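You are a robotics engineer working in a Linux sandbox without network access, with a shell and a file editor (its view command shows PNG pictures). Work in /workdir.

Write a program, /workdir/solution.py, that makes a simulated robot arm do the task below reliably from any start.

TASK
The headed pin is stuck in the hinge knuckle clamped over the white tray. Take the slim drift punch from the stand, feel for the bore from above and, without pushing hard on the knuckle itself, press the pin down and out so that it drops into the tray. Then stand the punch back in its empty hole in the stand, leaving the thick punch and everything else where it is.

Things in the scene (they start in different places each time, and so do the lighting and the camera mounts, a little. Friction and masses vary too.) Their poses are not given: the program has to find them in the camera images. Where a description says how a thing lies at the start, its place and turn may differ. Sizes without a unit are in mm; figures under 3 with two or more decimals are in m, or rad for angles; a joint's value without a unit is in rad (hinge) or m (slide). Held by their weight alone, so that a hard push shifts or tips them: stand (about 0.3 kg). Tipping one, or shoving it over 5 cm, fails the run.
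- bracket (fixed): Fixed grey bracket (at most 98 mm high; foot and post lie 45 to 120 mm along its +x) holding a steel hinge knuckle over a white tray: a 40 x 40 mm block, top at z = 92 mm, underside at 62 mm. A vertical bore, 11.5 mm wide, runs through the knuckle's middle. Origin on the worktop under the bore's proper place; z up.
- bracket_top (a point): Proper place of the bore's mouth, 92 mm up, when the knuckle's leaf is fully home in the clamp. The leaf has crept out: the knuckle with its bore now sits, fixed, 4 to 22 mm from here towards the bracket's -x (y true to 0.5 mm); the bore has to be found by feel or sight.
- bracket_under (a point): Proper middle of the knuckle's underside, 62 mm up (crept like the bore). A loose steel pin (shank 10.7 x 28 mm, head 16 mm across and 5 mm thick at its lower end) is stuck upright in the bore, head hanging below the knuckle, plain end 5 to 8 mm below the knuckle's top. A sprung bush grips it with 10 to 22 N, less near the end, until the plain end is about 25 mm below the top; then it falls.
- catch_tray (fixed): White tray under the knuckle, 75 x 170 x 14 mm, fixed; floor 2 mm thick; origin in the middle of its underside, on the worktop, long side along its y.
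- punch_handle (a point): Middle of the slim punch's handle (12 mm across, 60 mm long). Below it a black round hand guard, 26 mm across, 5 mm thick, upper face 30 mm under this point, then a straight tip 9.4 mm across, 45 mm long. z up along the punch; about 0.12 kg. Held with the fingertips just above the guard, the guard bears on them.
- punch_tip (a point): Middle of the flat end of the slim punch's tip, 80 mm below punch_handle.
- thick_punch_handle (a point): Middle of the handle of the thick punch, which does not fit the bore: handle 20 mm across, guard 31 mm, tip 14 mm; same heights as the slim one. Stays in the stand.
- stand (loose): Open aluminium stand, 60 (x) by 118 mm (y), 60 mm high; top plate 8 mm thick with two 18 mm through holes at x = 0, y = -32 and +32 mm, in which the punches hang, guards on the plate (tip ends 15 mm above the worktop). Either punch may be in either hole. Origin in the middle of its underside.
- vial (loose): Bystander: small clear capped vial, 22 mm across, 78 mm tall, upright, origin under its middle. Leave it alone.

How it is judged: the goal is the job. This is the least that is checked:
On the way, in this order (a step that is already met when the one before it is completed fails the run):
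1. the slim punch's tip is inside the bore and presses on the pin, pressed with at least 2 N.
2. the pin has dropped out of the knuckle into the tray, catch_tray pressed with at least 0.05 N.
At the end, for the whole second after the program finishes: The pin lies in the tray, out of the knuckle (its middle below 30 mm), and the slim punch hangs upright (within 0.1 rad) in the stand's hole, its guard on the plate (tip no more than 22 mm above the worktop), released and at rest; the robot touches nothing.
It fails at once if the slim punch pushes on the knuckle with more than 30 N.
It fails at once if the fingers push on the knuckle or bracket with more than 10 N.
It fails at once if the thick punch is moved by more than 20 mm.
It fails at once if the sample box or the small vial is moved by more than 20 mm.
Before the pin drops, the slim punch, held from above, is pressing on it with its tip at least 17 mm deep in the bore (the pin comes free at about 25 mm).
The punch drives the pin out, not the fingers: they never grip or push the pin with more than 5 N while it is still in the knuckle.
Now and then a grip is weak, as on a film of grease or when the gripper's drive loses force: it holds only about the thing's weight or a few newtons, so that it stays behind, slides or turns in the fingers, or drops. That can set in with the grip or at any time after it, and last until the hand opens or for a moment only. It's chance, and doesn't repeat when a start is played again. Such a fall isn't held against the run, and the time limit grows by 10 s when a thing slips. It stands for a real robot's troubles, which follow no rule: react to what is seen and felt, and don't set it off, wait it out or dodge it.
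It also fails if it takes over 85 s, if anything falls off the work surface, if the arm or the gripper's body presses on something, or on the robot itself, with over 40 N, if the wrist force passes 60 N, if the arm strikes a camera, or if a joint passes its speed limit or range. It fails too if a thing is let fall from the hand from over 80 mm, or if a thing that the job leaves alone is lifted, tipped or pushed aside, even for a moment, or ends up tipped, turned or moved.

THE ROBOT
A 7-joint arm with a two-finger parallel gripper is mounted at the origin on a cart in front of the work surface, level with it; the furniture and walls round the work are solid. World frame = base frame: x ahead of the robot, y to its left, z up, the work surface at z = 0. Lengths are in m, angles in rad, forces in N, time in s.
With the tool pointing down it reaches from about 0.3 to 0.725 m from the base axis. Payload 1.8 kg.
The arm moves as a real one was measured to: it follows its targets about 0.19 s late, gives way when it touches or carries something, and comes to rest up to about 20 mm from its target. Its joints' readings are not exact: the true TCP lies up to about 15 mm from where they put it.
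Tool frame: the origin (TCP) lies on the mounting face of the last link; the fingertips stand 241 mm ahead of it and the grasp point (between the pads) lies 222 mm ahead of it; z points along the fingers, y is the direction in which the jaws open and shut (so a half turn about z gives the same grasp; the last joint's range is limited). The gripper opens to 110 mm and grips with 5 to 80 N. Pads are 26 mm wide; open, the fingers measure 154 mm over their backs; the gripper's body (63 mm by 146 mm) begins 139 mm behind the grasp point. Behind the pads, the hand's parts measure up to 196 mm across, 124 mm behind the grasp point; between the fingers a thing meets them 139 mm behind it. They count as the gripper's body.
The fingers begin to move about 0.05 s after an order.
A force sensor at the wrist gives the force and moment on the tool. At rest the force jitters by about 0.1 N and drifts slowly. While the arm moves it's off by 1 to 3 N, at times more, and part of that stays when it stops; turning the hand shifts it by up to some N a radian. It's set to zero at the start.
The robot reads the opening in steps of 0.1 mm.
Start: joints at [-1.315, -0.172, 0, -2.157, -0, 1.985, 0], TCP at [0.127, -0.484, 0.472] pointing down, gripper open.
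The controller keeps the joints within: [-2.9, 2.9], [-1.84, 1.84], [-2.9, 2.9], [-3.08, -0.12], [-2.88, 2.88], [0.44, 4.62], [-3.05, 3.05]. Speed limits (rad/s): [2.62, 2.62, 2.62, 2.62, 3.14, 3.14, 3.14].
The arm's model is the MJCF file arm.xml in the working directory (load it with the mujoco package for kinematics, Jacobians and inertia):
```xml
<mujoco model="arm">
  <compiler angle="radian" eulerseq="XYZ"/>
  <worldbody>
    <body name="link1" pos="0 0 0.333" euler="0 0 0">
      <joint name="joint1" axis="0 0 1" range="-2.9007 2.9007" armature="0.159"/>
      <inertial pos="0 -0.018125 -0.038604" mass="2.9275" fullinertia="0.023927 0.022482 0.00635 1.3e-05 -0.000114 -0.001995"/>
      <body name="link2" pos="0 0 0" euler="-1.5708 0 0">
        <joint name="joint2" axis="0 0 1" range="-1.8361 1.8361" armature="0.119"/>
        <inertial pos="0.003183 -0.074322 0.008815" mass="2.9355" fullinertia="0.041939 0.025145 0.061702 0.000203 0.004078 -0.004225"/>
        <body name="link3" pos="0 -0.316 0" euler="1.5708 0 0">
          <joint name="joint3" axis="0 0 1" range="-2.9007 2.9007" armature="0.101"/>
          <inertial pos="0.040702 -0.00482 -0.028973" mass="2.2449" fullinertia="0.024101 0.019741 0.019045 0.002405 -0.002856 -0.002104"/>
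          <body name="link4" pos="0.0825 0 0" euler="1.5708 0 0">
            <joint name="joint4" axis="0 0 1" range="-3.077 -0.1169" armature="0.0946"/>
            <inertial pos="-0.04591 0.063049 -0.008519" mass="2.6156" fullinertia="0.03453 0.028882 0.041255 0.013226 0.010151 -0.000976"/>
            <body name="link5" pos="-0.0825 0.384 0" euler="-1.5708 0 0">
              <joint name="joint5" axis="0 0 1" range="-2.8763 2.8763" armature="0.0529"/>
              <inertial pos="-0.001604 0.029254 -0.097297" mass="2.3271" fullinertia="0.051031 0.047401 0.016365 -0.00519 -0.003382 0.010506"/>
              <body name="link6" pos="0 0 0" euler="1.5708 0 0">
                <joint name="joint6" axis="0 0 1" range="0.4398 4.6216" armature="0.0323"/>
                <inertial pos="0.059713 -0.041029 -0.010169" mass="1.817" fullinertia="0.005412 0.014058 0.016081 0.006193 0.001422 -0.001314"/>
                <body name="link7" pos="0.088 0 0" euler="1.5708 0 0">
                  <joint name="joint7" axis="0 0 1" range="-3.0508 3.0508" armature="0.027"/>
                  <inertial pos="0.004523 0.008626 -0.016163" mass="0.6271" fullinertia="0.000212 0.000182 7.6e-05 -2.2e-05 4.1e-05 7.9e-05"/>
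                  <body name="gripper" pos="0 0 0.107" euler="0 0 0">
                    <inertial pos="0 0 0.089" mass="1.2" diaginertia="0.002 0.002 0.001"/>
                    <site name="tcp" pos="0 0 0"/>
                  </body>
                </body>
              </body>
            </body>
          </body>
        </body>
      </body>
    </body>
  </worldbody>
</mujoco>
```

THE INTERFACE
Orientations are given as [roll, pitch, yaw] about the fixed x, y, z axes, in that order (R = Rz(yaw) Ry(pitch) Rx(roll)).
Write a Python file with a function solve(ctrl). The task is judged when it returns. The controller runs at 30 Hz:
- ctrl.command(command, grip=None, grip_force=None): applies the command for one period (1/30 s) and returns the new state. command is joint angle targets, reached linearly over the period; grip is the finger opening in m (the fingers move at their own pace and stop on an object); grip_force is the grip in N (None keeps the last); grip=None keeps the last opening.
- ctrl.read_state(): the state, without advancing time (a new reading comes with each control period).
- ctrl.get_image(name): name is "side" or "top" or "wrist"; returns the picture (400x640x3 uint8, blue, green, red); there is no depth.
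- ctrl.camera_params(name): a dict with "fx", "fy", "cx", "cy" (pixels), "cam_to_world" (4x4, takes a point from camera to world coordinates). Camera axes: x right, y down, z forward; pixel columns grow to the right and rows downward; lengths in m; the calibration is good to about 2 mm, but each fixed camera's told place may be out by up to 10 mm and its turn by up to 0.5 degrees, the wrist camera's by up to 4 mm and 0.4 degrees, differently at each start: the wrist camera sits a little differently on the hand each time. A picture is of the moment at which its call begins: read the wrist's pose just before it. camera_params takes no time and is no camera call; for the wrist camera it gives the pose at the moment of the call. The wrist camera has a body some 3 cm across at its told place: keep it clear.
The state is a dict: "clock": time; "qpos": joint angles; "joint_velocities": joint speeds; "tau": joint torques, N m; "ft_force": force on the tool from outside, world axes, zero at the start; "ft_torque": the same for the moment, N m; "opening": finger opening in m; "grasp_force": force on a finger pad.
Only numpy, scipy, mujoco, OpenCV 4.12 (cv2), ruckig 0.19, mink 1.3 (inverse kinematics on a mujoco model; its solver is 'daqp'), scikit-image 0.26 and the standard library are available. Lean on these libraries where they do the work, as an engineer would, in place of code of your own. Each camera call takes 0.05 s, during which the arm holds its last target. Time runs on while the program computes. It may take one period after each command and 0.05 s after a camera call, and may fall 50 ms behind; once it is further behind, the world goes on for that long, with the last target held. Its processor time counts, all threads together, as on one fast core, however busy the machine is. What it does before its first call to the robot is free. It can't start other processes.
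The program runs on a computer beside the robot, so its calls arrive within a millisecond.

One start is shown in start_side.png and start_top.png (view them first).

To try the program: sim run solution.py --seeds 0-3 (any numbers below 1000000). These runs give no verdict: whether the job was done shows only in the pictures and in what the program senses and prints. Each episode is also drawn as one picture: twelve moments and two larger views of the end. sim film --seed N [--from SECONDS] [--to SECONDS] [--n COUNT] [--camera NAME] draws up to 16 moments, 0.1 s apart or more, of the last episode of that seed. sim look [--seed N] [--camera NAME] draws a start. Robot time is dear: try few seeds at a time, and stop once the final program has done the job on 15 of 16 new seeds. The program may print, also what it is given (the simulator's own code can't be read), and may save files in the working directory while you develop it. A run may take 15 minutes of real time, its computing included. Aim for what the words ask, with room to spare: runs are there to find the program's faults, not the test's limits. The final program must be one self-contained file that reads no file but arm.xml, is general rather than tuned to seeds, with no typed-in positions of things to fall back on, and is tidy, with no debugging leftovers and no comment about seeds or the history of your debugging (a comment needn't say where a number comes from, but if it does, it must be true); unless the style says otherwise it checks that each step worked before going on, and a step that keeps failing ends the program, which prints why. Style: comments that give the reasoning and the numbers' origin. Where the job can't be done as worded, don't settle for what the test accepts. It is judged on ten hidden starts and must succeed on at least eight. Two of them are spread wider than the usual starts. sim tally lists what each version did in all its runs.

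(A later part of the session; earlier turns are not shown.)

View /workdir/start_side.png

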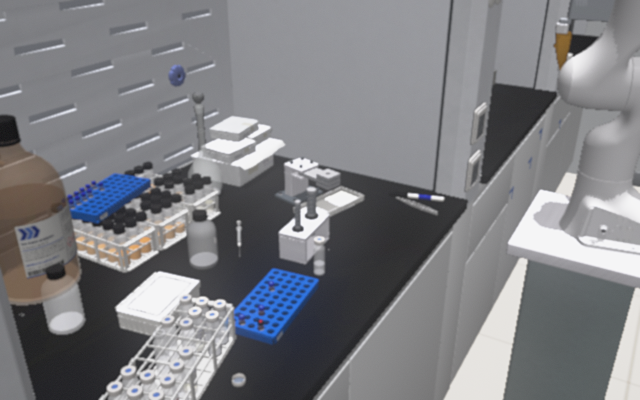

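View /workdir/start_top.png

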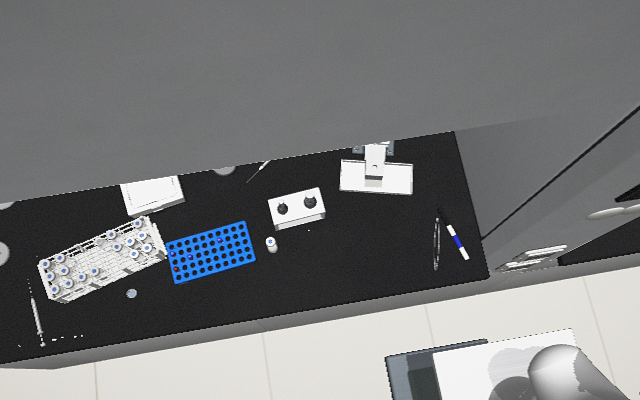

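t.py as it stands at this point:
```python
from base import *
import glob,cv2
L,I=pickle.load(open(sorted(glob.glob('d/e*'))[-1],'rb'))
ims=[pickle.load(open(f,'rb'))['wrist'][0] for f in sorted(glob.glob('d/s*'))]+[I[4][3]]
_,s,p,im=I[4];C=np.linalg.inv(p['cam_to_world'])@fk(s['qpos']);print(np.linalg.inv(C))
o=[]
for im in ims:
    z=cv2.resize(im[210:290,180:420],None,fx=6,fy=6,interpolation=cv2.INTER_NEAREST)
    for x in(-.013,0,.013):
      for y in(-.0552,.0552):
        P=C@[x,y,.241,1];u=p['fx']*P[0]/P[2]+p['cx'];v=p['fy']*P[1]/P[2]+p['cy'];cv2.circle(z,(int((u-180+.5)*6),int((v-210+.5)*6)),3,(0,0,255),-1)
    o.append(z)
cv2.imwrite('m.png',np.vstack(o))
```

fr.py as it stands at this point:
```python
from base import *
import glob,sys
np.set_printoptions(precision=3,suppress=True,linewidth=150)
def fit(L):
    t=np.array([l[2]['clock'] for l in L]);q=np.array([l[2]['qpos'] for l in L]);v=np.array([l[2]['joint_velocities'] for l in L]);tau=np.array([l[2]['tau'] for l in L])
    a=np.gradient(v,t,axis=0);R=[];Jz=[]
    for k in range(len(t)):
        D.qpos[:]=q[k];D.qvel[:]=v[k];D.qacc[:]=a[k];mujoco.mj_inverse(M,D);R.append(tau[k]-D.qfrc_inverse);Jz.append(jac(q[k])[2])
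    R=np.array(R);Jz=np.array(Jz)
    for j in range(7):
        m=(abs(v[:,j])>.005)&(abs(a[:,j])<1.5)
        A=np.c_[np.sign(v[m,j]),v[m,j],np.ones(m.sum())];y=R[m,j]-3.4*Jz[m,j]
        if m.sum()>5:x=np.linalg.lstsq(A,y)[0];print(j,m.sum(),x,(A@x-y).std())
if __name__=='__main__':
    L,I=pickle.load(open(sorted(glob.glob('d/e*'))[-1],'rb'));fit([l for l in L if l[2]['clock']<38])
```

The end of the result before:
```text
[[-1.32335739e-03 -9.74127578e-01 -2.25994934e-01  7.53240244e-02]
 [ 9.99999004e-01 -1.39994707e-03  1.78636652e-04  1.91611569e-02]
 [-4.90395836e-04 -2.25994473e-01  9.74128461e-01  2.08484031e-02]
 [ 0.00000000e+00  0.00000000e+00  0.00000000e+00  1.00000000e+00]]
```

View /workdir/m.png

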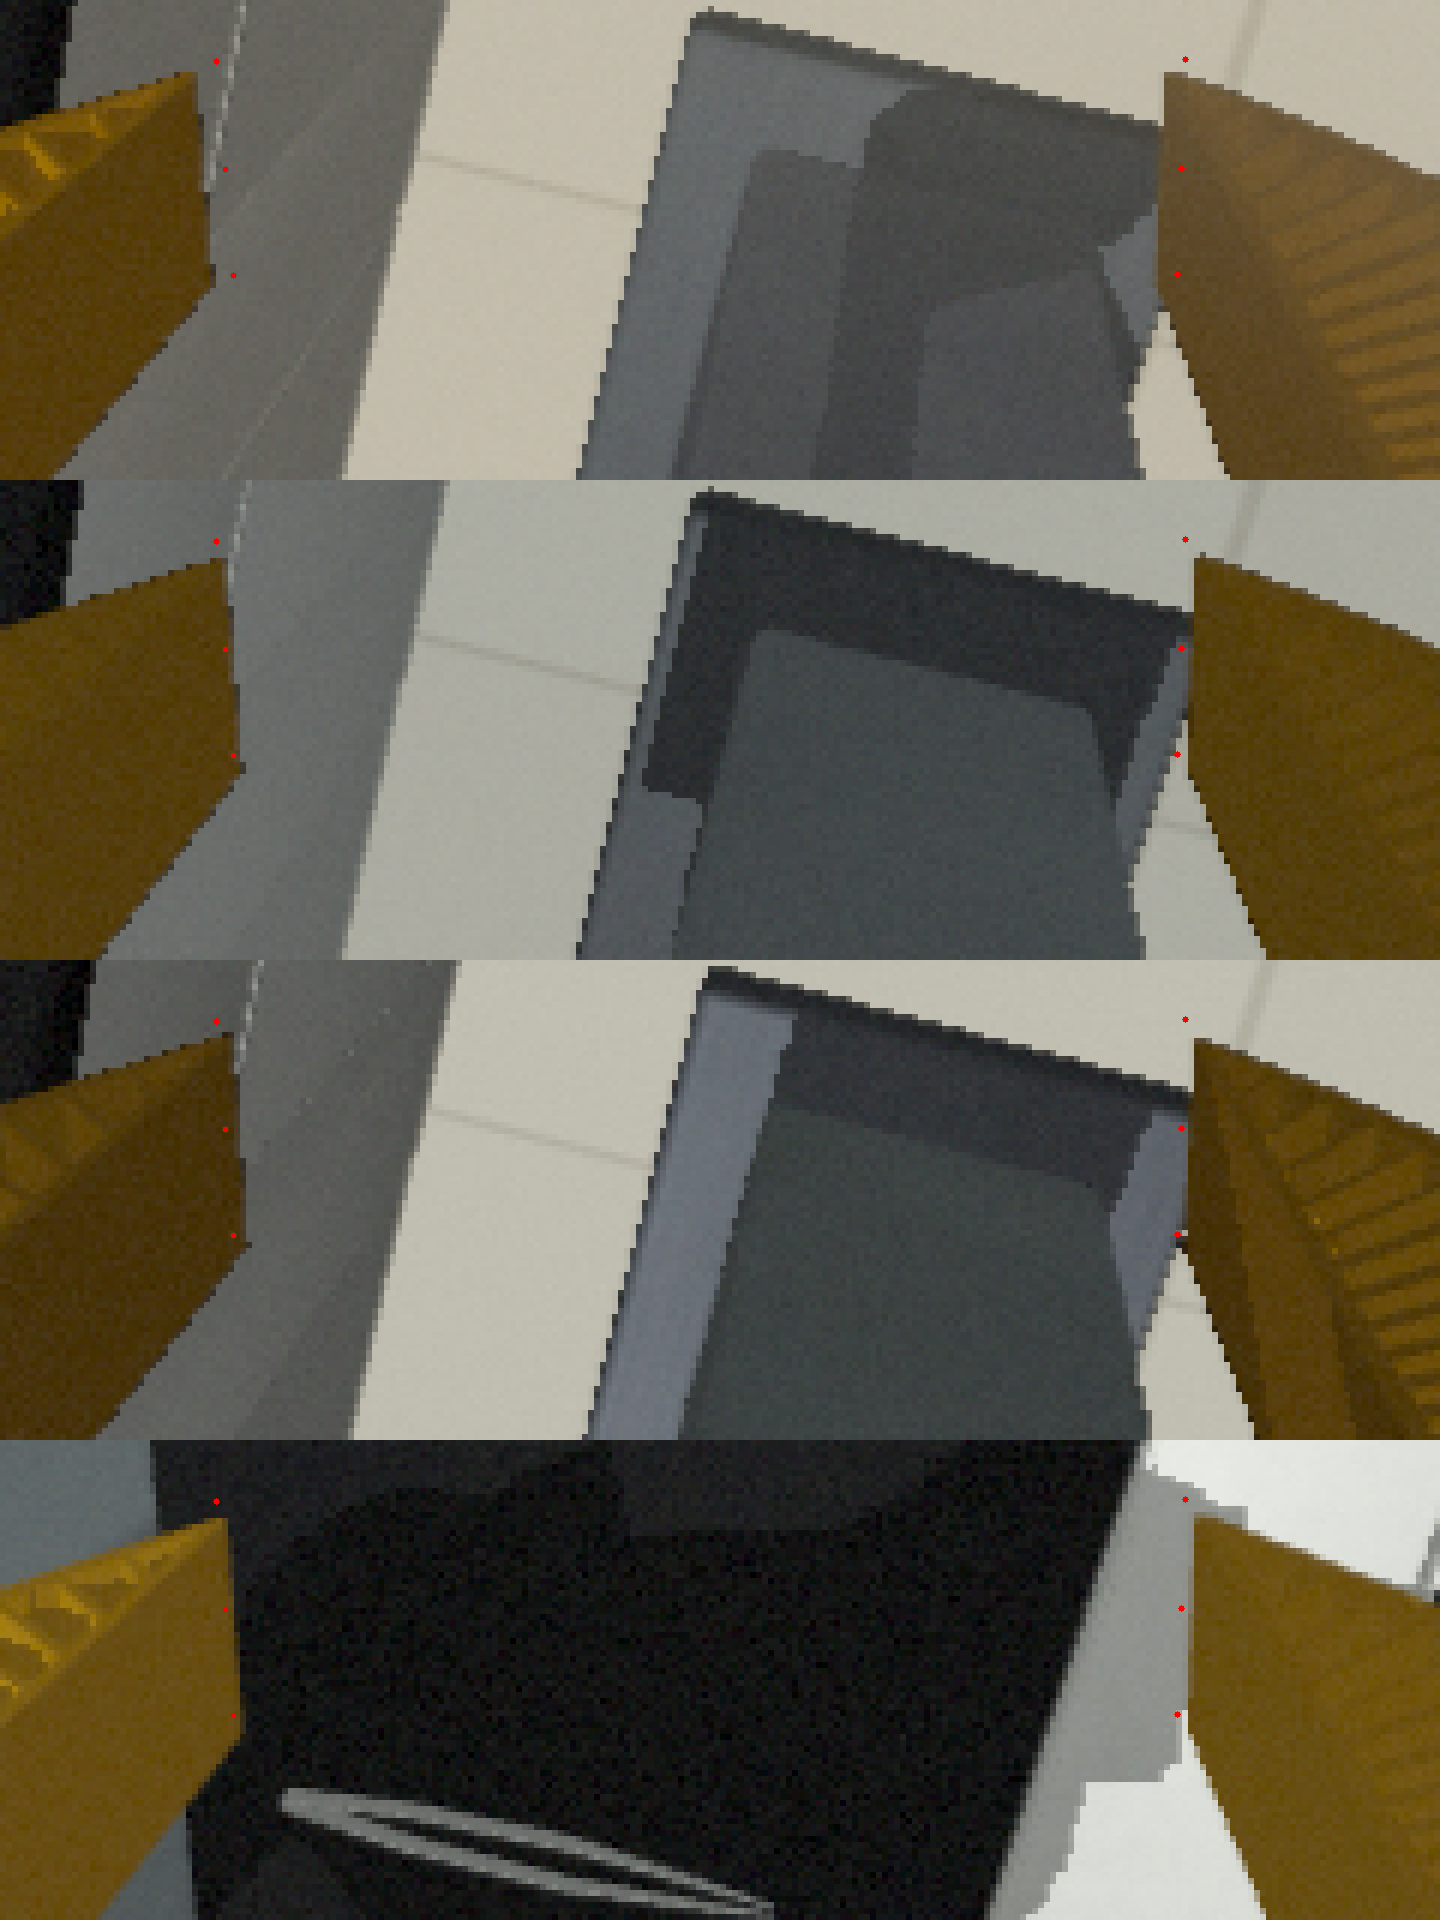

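```bash
cd /workdir; mkdir -p src; cat > src/a_arm.py <<'E'
from collections import deque

import cv2
import mink
import mujoco
import numpy as np
import ruckig
from scipy import ndimage
from scipy.optimize import least_squares
from scipy.spatial.transform import Rotation

cv2.setNumThreads(1)

DT = 1 / 30
UP = np.array([0.0, 0.0, 1.0])

# Dimensions from the task description, in m.
FINGER_LENGTH, PAD_WIDTH = 0.241, 0.026
STAND_SIZE, STAND_TOP, HOLE_OFFSET = (0.060, 0.118), 0.060, 0.032
GUARD_THICKNESS, SLIM_GUARD_R, THICK_GUARD_R = 0.005, 0.013, 0.0155
HANDLE_R, HANDLE_LENGTH, TIP_R, TIP_LENGTH = 0.006, 0.060, 0.0047, 0.045
TRAY_SIZE, TRAY_TOP = (0.075, 0.170), 0.014
KNUCKLE_WIDTH, KNUCKLE_TOP, BORE_R = 0.040, 0.092, 0.00575


class Failure(Exception):
    """A step did not work; the message says why."""


def rot_z(yaw):
    return Rotation.from_euler("z", yaw).as_matrix()


def pointing_down(yaw):
    """Tool orientation with the fingers down and the camera's side towards yaw."""
    return Rotation.from_euler("xyz", [np.pi, 0, yaw]).as_matrix()


def profile(start, goal, speed, accel):
    """Jerk-limited straight path, one point per control period."""
    n = len(start)
    inp = ruckig.InputParameter(n)
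    inp.current_position, inp.target_position = start, goal
    inp.max_velocity, inp.max_acceleration, inp.max_jerk = [speed] * n, [accel] * n, [6 * accel] * n
    inp.synchronization = ruckig.Synchronization.Phase
    path = ruckig.Trajectory(n)
    ruckig.Ruckig(n).calculate(inp, path)
    times = np.arange(DT, path.duration + DT, DT)
    return [np.array(path.at_time(min(t, path.duration))[0]) for t in times]


class Arm:
    """Accurate motion on top of the arm's soft controller.

    Positions are those of the point between the fingertips.
    """

    # Fitted to logged joint torques: the arm's controller is a joint spring plus a
    # Cartesian spring that acts two periods late, the joints have dry friction, and
    # about 3.4 N of the hand's weight is uncompensated.
    JOINT_K, TOOL_K = np.diag([40.0, 30, 50, 25, 35, 25, 10]), np.diag([400.0] * 3 + [15] * 3)
    JOINT_D, TOOL_D = np.diag([4.0, 6, 5, 5, 3, 2, 1]), np.diag([37.0] * 3 + [2] * 3)
    FRICTION = np.array([0.82, 1.1, 0.65, 0.86, 0.6, 0.6, 0.36])
    EXTRA_WEIGHT = 3.4

    def __init__(self, ctrl):
        self.ctrl = ctrl
        self.model = mujoco.MjModel.from_xml_path("arm.xml")
        self.data = mujoco.MjData(self.model)
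        self.config = mink.Configuration(self.model)
        self.tool_task = mink.FrameTask("tcp", "site", position_cost=1.0, orientation_cost=0.5)
        # The spare degree of freedom is used to keep joint 3 at zero (elbow up).
        self.elbow_task = mink.PostureTask(self.model, cost=[0, 0, 0.05, 0, 0, 0, 0])
        self.elbow_task.set_target(np.zeros(7))
        self.limits = [mink.ConfigurationLimit(self.model)]
        self.state = ctrl.read_state()
        self.refs = deque([self.state["qpos"]] * 5, maxlen=5)
        self.goal, self.goal_rot = self.kinematics(self.refs[-1])
        self.integral = np.zeros(7)
        self.forces = deque([self.state["ft_force"]], maxlen=8)
        self.force_zero = np.zeros(3)
        self.grip = self.grip_force = None
        self.watchdog = None

    def kinematics(self, q):
        self.data.qpos[:] = q
        mujoco.mj_kinematics(self.model, self.data)
        rot = self.data.site_xmat[0].reshape(3, 3).copy()
        return self.data.site_xpos[0] + FINGER_LENGTH * rot[:, 2], rot

    def pose(self):
        return self.kinematics(self.state["qpos"])

    @property
    def pos(self):
        return self.pose()[0]

    @property
    def force(self):
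        return self.state["ft_force"] - self.force_zero

    def tare(self):
        """Zero the force reading, whose offset changes with every move."""
        self.force_zero = np.mean(self.forces, axis=0)

    def ik(self, pos, rot, seed=None):
        self.config.update(self.refs[-1] if seed is None else seed)
        tcp = pos - FINGER_LENGTH * rot[:, 2]
        self.tool_task.set_target(
            mink.SE3.from_rotation_and_translation(mink.SO3.from_matrix(rot), tcp))
        for _ in range(40):
            dq = mink.solve_ik(self.config, [self.tool_task, self.elbow_task], 1.0, "daqp",
                               1e-6, limits=self.limits)
            size = np.abs(dq).max()
            self.config.integrate_inplace(dq, 0.3 / max(size, 0.3))
            if size < 1e-4:
                break
        if np.linalg.norm(self.kinematics(self.config.q)[0] - pos) > 0.003:
            raise Failure(f"{np.round(pos, 3)} is out of reach")
        return self.config.q.copy()

    def step(self, q, push=None):
        """Track the joint reference q for one period.

        The torque that is needed is turned into an offset of the target through the
        known spring. push is a force to exert at the fingertips; giving one means
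        contact, and freezes the integrator so that it cannot wind up against it.
        Gains were tuned on a model built from the fit above.
        """
        refs = self.refs
        refs.append(q)
        speed = (refs[4] - refs[2]) / (2 * DT)
        accel = (refs[4] - 2 * refs[3] + refs[2]) / DT ** 2
        _, rot = self.kinematics(q)
        mujoco.mj_comPos(self.model, self.data)
        mujoco.mj_makeM(self.model, self.data)
        jac, torque = np.zeros((6, 7)), np.zeros(7)
        mujoco.mj_jacSite(self.model, self.data, jac[:3], jac[3:], 0)
        mujoco.mj_mulM(self.model, self.data, torque, np.clip(accel, -4, 4))
        stiffness = self.JOINT_K + jac.T @ self.TOOL_K @ jac

        # The arm is compared with the reference of four periods ago, its total lag.
        error = refs[0] - self.state["qpos"]
        ahead = error + 0.055 * ((refs[1] - refs[0]) / DT - self.state["joint_velocities"])
        if push is None:
            self.integral += DT * (2.2 * stiffness @ np.clip(error, -0.01, 0.01)
                                   + 0.6 * self.FRICTION * np.tanh(error / 3e-4))
        else:
            torque += jac.T @ np.r_[push, np.cross(FINGER_LENGTH * rot[:, 2], push)]
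        torque += (self.JOINT_D + jac.T @ self.TOOL_D @ jac) @ speed
        torque += 0.85 * self.FRICTION * np.tanh(speed / 0.004 + ahead / 3e-4)
        torque += self.EXTRA_WEIGHT * jac[2] + self.integral
        target = refs[3] + 0.8 * np.clip(ahead, -0.05, 0.05) + np.linalg.solve(stiffness, torque)
        self.state = self.ctrl.command(target, self.grip, self.grip_force)
        self.forces.append(self.state["ft_force"])
        if self.watchdog:
            self.watchdog()

    def step_to(self, pos, rot=None, push=None):
        self.goal = np.array(pos)
        if rot is not None:
            self.goal_rot = rot
        self.step(self.ik(self.goal, self.goal_rot), push)

    def hold(self, seconds, push=None):
        for _ in range(round(seconds / DT)):
            self.step(self.refs[-1], push)

    def settle(self, tolerance=0.0005, timeout=1.2):
        """Wait until the arm is at rest at its goal."""
        self.hold(0.25)
        for _ in range(round(timeout / DT)):
            if (np.linalg.norm(self.pos - self.goal) < tolerance
                    and np.abs(self.state["joint_velocities"]).max() < 0.006):
                break
            self.hold(DT)

    def give_up_lead(self):
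        """Put the reference where the arm is, so that it stops pushing."""
        self.goal = self.pos
        self.refs.extend([self.ik(self.goal, self.goal_rot)] * 5)

    def move_joints(self, q):
        # 1.4 rad/s is about half the speed limit.
        for point in profile(self.refs[-1], q, 1.4, 2.5):
            self.step(point)
        self.goal, self.goal_rot = self.kinematics(q)

    def move(self, pos, rot=None, speed=0.25, stop=None):
        """Go in a straight line; returns True if stop() ended the move early."""
        start_rot = self.goal_rot
        turn = np.zeros(3) if rot is None else Rotation.from_matrix(rot @ start_rot.T).as_rotvec()
        lever = 0.2  # m per rad: 0.25 m/s then means 1.25 rad/s
        for point in profile(np.r_[self.goal, 0, 0, 0], np.r_[pos, lever * turn], speed, 0.5):
            self.step_to(point[:3], Rotation.from_rotvec(point[3:] / lever).as_matrix() @ start_rot)
            if stop and stop():
                self.give_up_lead()
                return True
        return False

    def touch_down(self, distance, speed=0.015, threshold=2.5):
        """Go straight down; returns True on meeting something within distance."""
        return self.move(self.goal - distance * UP, speed=speed, stop=lambda: self.force[2] > threshold)

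    def set_grip(self, opening, force=None, push=None):
        """Open or close the fingers and wait until they have stopped."""
        self.grip, self.grip_force = opening, force
        self.hold(0.15, push)
        for _ in range(60):
            before = self.state["opening"]
            self.hold(2 * DT, push)
            if abs(self.state["opening"] - before) < 1.5e-4:
                break
E
cat > src/b_view.py <<'E'


class View:
    """One picture with the pose of its camera."""

    def __init__(self, image, params, shift=0.0):
        self.image = image
        self.grey = cv2.cvtColor(image, cv2.COLOR_BGR2GRAY).astype(np.float32)
        self.focal = np.array([params["fx"], params["fy"]])
        self.centre = np.array([params["cx"], params["cy"]])
        pose = np.array(params["cam_to_world"])
        self.rot = pose[:3, :3]
        self.origin = pose[:3, 3] + self.rot @ (shift * np.ones(3))

    def project(self, points):
        local = (points - self.origin) @ self.rot
        return local[..., :2] / local[..., 2:] * self.focal + self.centre

    def ray(self, pixel):
        return self.rot @ np.r_[(pixel - self.centre) / self.focal, 1]

    def on_level(self, pixel, z):
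        ray = self.ray(pixel)
        return self.origin + ray * (z - self.origin[2]) / ray[2]

    def sample(self, points, image=None):
        """Brightness at a two-dimensional array of world points."""
        pixels = self.project(points).astype(np.float32)
        return cv2.remap(self.grey if image is None else image, pixels, None, cv2.INTER_LINEAR)

    def whiteness(self):
        """+1 on white and grey things, -1 on the black worktop and on coloured things."""
        return np.clip((self.image.min(axis=2).astype(np.float32) - 95) / 35, -1, 1)


def grid(xs, ys, z):
    x, y = np.meshgrid(xs, ys, indexing="ij")
    return np.stack([x, y, np.full_like(x, z)], axis=-1)


def find_pattern(view, z, pattern, turn):
    """Best match (score up to 1, place, yaw) of a light and dark pattern at height z.

    pattern(x, y) gives the regions that should be light and those that should be
    dark; each region counts the same. The search covers the reachable worktop.
    """
    pitch = 0.003
    points = grid(np.arange(0.2, 0.8, pitch), np.arange(-0.1, 0.75, pitch), z)
    plan = view.sample(points, view.whiteness())
    window = grid(np.arange(-38, 39) * pitch, np.arange(-38, 39) * pitch, 0)
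    best = (-1, None, None)
    for yaw in np.arange(-turn / 2, turn / 2, np.radians(6)):
        local = window @ rot_z(yaw)
        light, dark = pattern(local[..., 0], local[..., 1])
        kernel = sum(m / m.sum() for m in light) - sum(m / m.sum() for m in dark)
        score = cv2.filter2D(plan, -1, kernel / (len(light) + len(dark)), borderType=cv2.BORDER_CONSTANT)
        index = np.unravel_index(score.argmax(), score.shape)
        if score[index] > best[0]:
            best = (score[index], points[index], yaw)
    return best


def in_box(x, y, size, margin=0.0):
    return (np.abs(x) < size[0] / 2 + margin) & (np.abs(y) < size[1] / 2 + margin)


def stand_pattern(x, y):
    """A light plate with two black guards on it, on the dark worktop."""
    from_hole = np.hypot(x, np.abs(y) - HOLE_OFFSET)
    plate = in_box(x, y, STAND_SIZE)
    guards = from_hole < SLIM_GUARD_R
    around = in_box(x, y, STAND_SIZE, 0.012) & ~plate
    light = plate & (from_hole > THICK_GUARD_R + 0.002)
    return [light & (y > 0), light & (y < 0)], [guards & (y > 0), guards & (y < 0), around]


def tray_pattern(x, y):
    """A white oblong, dark on three sides, with the bracket reaching out of the fourth."""
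    tray = in_box(x, y, TRAY_SIZE)
    around = in_box(x, y, TRAY_SIZE, 0.012) & ~tray
    ends = np.abs(y) > TRAY_SIZE[1] / 2
    arm = in_box(x - 0.07, y, (0.05, 0.03))
    return [tray & (y > 0), tray & (y < 0), arm], [around & ends, around & ~ends & (x < 0)]
E
cat > dev.py <<'E'
# logging wrapper for development runs
import pickle,time,traceback
class Tap:
    def __init__(s,c):s.c=c;s.L=[];s.I=[];s.N=[];s.tag=''
    def command(s,q,g=None,f=None):
        st=s.c.command(q,g,f);s.L.append((s.tag,np.array(q),st));return st
    def read_state(s):return s.c.read_state()
    def camera_params(s,n):return s.c.camera_params(n)
    def get_image(s,n):
        st=s.c.read_state();p=s.c.camera_params(n);im=s.c.get_image(n);s.I.append((n,st,p,im));return im
_solve=solve
def solve(ctrl):
    t=Tap(ctrl);np.set_printoptions(precision=4,suppress=True)
    try:_solve(t)
    except Exception:print(traceback.format_exc())
    n=f'd/r{int(time.time()*1000)%10**9}.pk';pickle.dump((t.L,t.I),open(n,'wb'));print('log',n)
E
cat > t.py <<'E'
exec(open('src/a_arm.py').read()+open('src/b_view.py').read())
import pickle,glob,time
for f in sorted(glob.glob('d/s*')):
    o=pickle.load(open(f,'rb'));v=View(*o['top']);t=time.time();print(find_pattern(v,.06,stand_pattern,np.pi),find_pattern(v,.014,tray_pattern,np.pi),time.time()-t)
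L,I=pickle.load(open(sorted(glob.glob('d/e*'))[-1],'rb'))
for k in (1,4):
    v=View(I[k][3],I[k][2]);print(find_pattern(v,.06,stand_pattern,np.pi),find_pattern(v,.014,tray_pattern,2*np.pi))
E
python t.py
```

```text
(np.float32(0.74315816), array([0.398, 0.203, 0.06 ]), np.float64(-0.2094395102393205)) (np.float32(0.84615797), array([0.563, 0.221, 0.014]), np.float64(0.20943951023931828)) 1.3070552349090576
(np.float32(0.6126784), array([0.374, 0.422, 0.06 ]), np.float64(0.20943951023931828)) (np.float32(0.8751868), array([0.551, 0.206, 0.014]), np.float64(-0.2094395102393205)) 1.2997407913208008
(np.float32(0.637643), array([0.422, 0.326, 0.06 ]), np.float64(0.20943951023931828)) (np.float32(0.88664824), array([0.554, 0.293, 0.014]), np.float64(-0.2094395102393205)) 1.3597912788391113
(np.float32(0.5272121), array([0.407, 0.362, 0.06 ]), np.float64(0.6283185307179568)) (np.float32(0.89992976), array([0.569, 0.203, 0.014]), np.float64(-0.3141592653589753))
(np.float32(0.81147057), array([0.386, 0.416, 0.06 ]), np.float64(0.20943951023931828)) (np.float32(0.6564942), array([0.281, 0.44 , 0.014]), np.float64(-3.141592653589793))
```

```bash
cd /workdir; cat > x1.py <<'E'
def solve(ctrl):
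    a=Arm(ctrl)
    def look(n='wrist'):
        p=ctrl.camera_params(n);return View(ctrl.get_image(n),p)
    st=find_pattern(look('top'),.06,stand_pattern,np.pi);print(st)
    a.move_joints(np.array([-1.315,-1.29,0,-2.52,0,1.23,0]));a.move_joints(np.array([0.9,-1.29,0,-2.52,0,1.23,0]))
    a.move_joints(a.ik(np.array([.49,.28,.27]),pointing_down(0),np.array([.6,0,0,-2.2,0,2,.6])));a.settle(.002)
    tr=find_pattern(look(),.014,tray_pattern,2*np.pi);print(tr,a.state['clock'])
    R=pointing_down(st[2]+np.pi/2);cx=R[:,0]
    b=tr[1]*[1,1,0]
    a.move(b-.06*cx+[0,0,.15],R);a.settle();look()
    a.move(b-.02*cx+[0,0,.15]);a.settle();look()
    a.move(b-.02*cx+[0,0,.19]);a.settle();look()
    s=st[1]*[1,1,0]
    a.move(s-.06*cx+[0,0,.16]);a.settle();look()
    a.move(s-.03*cx+[0,0,.16]);a.settle();look()
    print(a.state['clock'],a.pos-a.goal)
E
cat src/a_arm.py src/b_view.py x1.py dev.py > run.py; sim run run.py --seeds 1-4
```

```text
seed 1: ran (15.45 s, 0.43 s of it while the program computed)
  peaks (forces smoothed over 0.04 s; joint_speed as a share of its limit): {'wrist_N': 2.15, 'joint_speed': 0.55}
  printed:
    (np.float32(0.7431746), array([0.398, 0.203, 0.06 ]), np.float64(-0.2094395102393205))
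    (np.float32(0.8904999), array([0.59 , 0.203, 0.014]), np.float64(0.20943951023932428)) 5.9667
    14.1 [-0.0001  0.     -0.0002]
    log d/r218800230.pk
seed 2: ran (14.78 s, 0.4 s of it while the program computed)
  peaks (forces smoothed over 0.04 s; joint_speed as a share of its limit): {'wrist_N': 2.15, 'joint_speed': 0.55}
  printed:
    (np.float32(0.6375543), array([0.422, 0.326, 0.06 ]), np.float64(0.20943951023931828))
    (np.float32(0.87989074), array([0.563, 0.284, 0.014]), np.float64(-0.2094395102393154)) 6.025
    13.4333 [-0.     -0.0001 -0.0001]
    log d/r218799469.pk
seed 3: ran (14.8 s, 0.52 s of it while the program computed)
  peaks (forces smoothed over 0.04 s; joint_speed as a share of its limit): {'wrist_N': 2.15, 'joint_speed': 0.55}
  printed:
    (np.float32(0.5742458), array([0.356, 0.38 , 0.06 ]), np.float64(-0.1047197551196608))
    (np.float32(0.81384677), array([0.5  , 0.275, 0.014]), np.float64(4.440892098500626e-15)) 6.0083
    13.45 [-0.0001 -0.     -0.0003]
    log d/r218798692.pk
seed 4: ran (15.33 s, 0.52 s of it while the program computed)
  peaks (forces smoothed over 0.04 s; joint_speed as a share of its limit): {'wrist_N': 2.14, 'joint_speed': 0.55}
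  printed:
    (np.float32(0.65422165), array([0.449, 0.344, 0.06 ]), np.float64(0.314159265358978))
    (np.float32(0.9115424), array([0.602, 0.278, 0.014]), np.float64(-0.2094395102393154)) 5.9917
    13.9833 [-0.      0.0001 -0.0002]
    log d/r218802717.pk
seed 1 drawn, picture: /workdir/pics/film_8_1.png
seed 2 drawn, picture: /workdir/pics/film_8_2.png
seed 3 drawn, picture: /workdir/pics/film_8_3.png
seed 4 drawn, picture: /workdir/pics/film_8_4.png
4 run
```

```bash
cd /workdir; cat > t.py <<'E'
exec(open('src/a_arm.py').read()+open('src/b_view.py').read())
import pickle,glob,time
from fr import fit
o=[];o2=[]
for f in sorted(glob.glob('d/r*')):
    L,I=pickle.load(open(f,'rb'));fit(L)
    o.append(np.hstack([I[k][3] for k in (1,2,5)]))
    o2.append(np.hstack([cv2.resize(I[k][3][110:270,220:380],None,fx=3,fy=3,interpolation=cv2.INTER_CUBIC) for k in (2,3,5,6)]))
cv2.imwrite('m.png',np.vstack(o));cv2.imwrite('m2.png',np.vstack(o2))
E
python t.py
```

View /workdir/m.png

View /workdir/m2.png

```text
0 196 [0.861 0.011 0.332] 0.11755959444313618
1 164 [ 1.064 -0.02  -0.221] 0.18455452898518449
3 224 [0.819 0.191 0.238] 0.16368078630320684
5 193 [0.521 0.245 0.079] 0.18459848347407268
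6 141 [ 0.377  0.039 -0.009] 0.02199822720759097
0 203 [0.856 0.008 0.34 ] 0.12435257020984297
1 173 [ 1.15  -0.065 -0.24 ] 0.17422723179049132
3 202 [0.761 0.236 0.271] 0.15659146271976201
5 200 [0.495 0.284 0.091] 0.20190494434205514
6 144 [ 0.371  0.049 -0.   ] 0.01924346454063697
0 199 [0.838 0.045 0.281] 0.09972325704732043
1 172 [ 1.137 -0.064 -0.273] 0.16718865250148057
3 210 [0.768 0.255 0.257] 0.17213222252557958
5 195 [0.513 0.257 0.084] 0.18463357772203184
6 136 [0.366 0.053 0.003] 0.021688684114834444
0 208 [ 0.876 -0.015  0.346] 0.10775902365600017
1 170 [ 1.206 -0.088 -0.276] 0.1941587813316224
3 203 [0.687 0.343 0.327] 0.15244507946541175
5 206 [0.51  0.258 0.079] 0.1923978965505488
6 148 [ 0.373  0.045 -0.003] 0.020482052285803666
```

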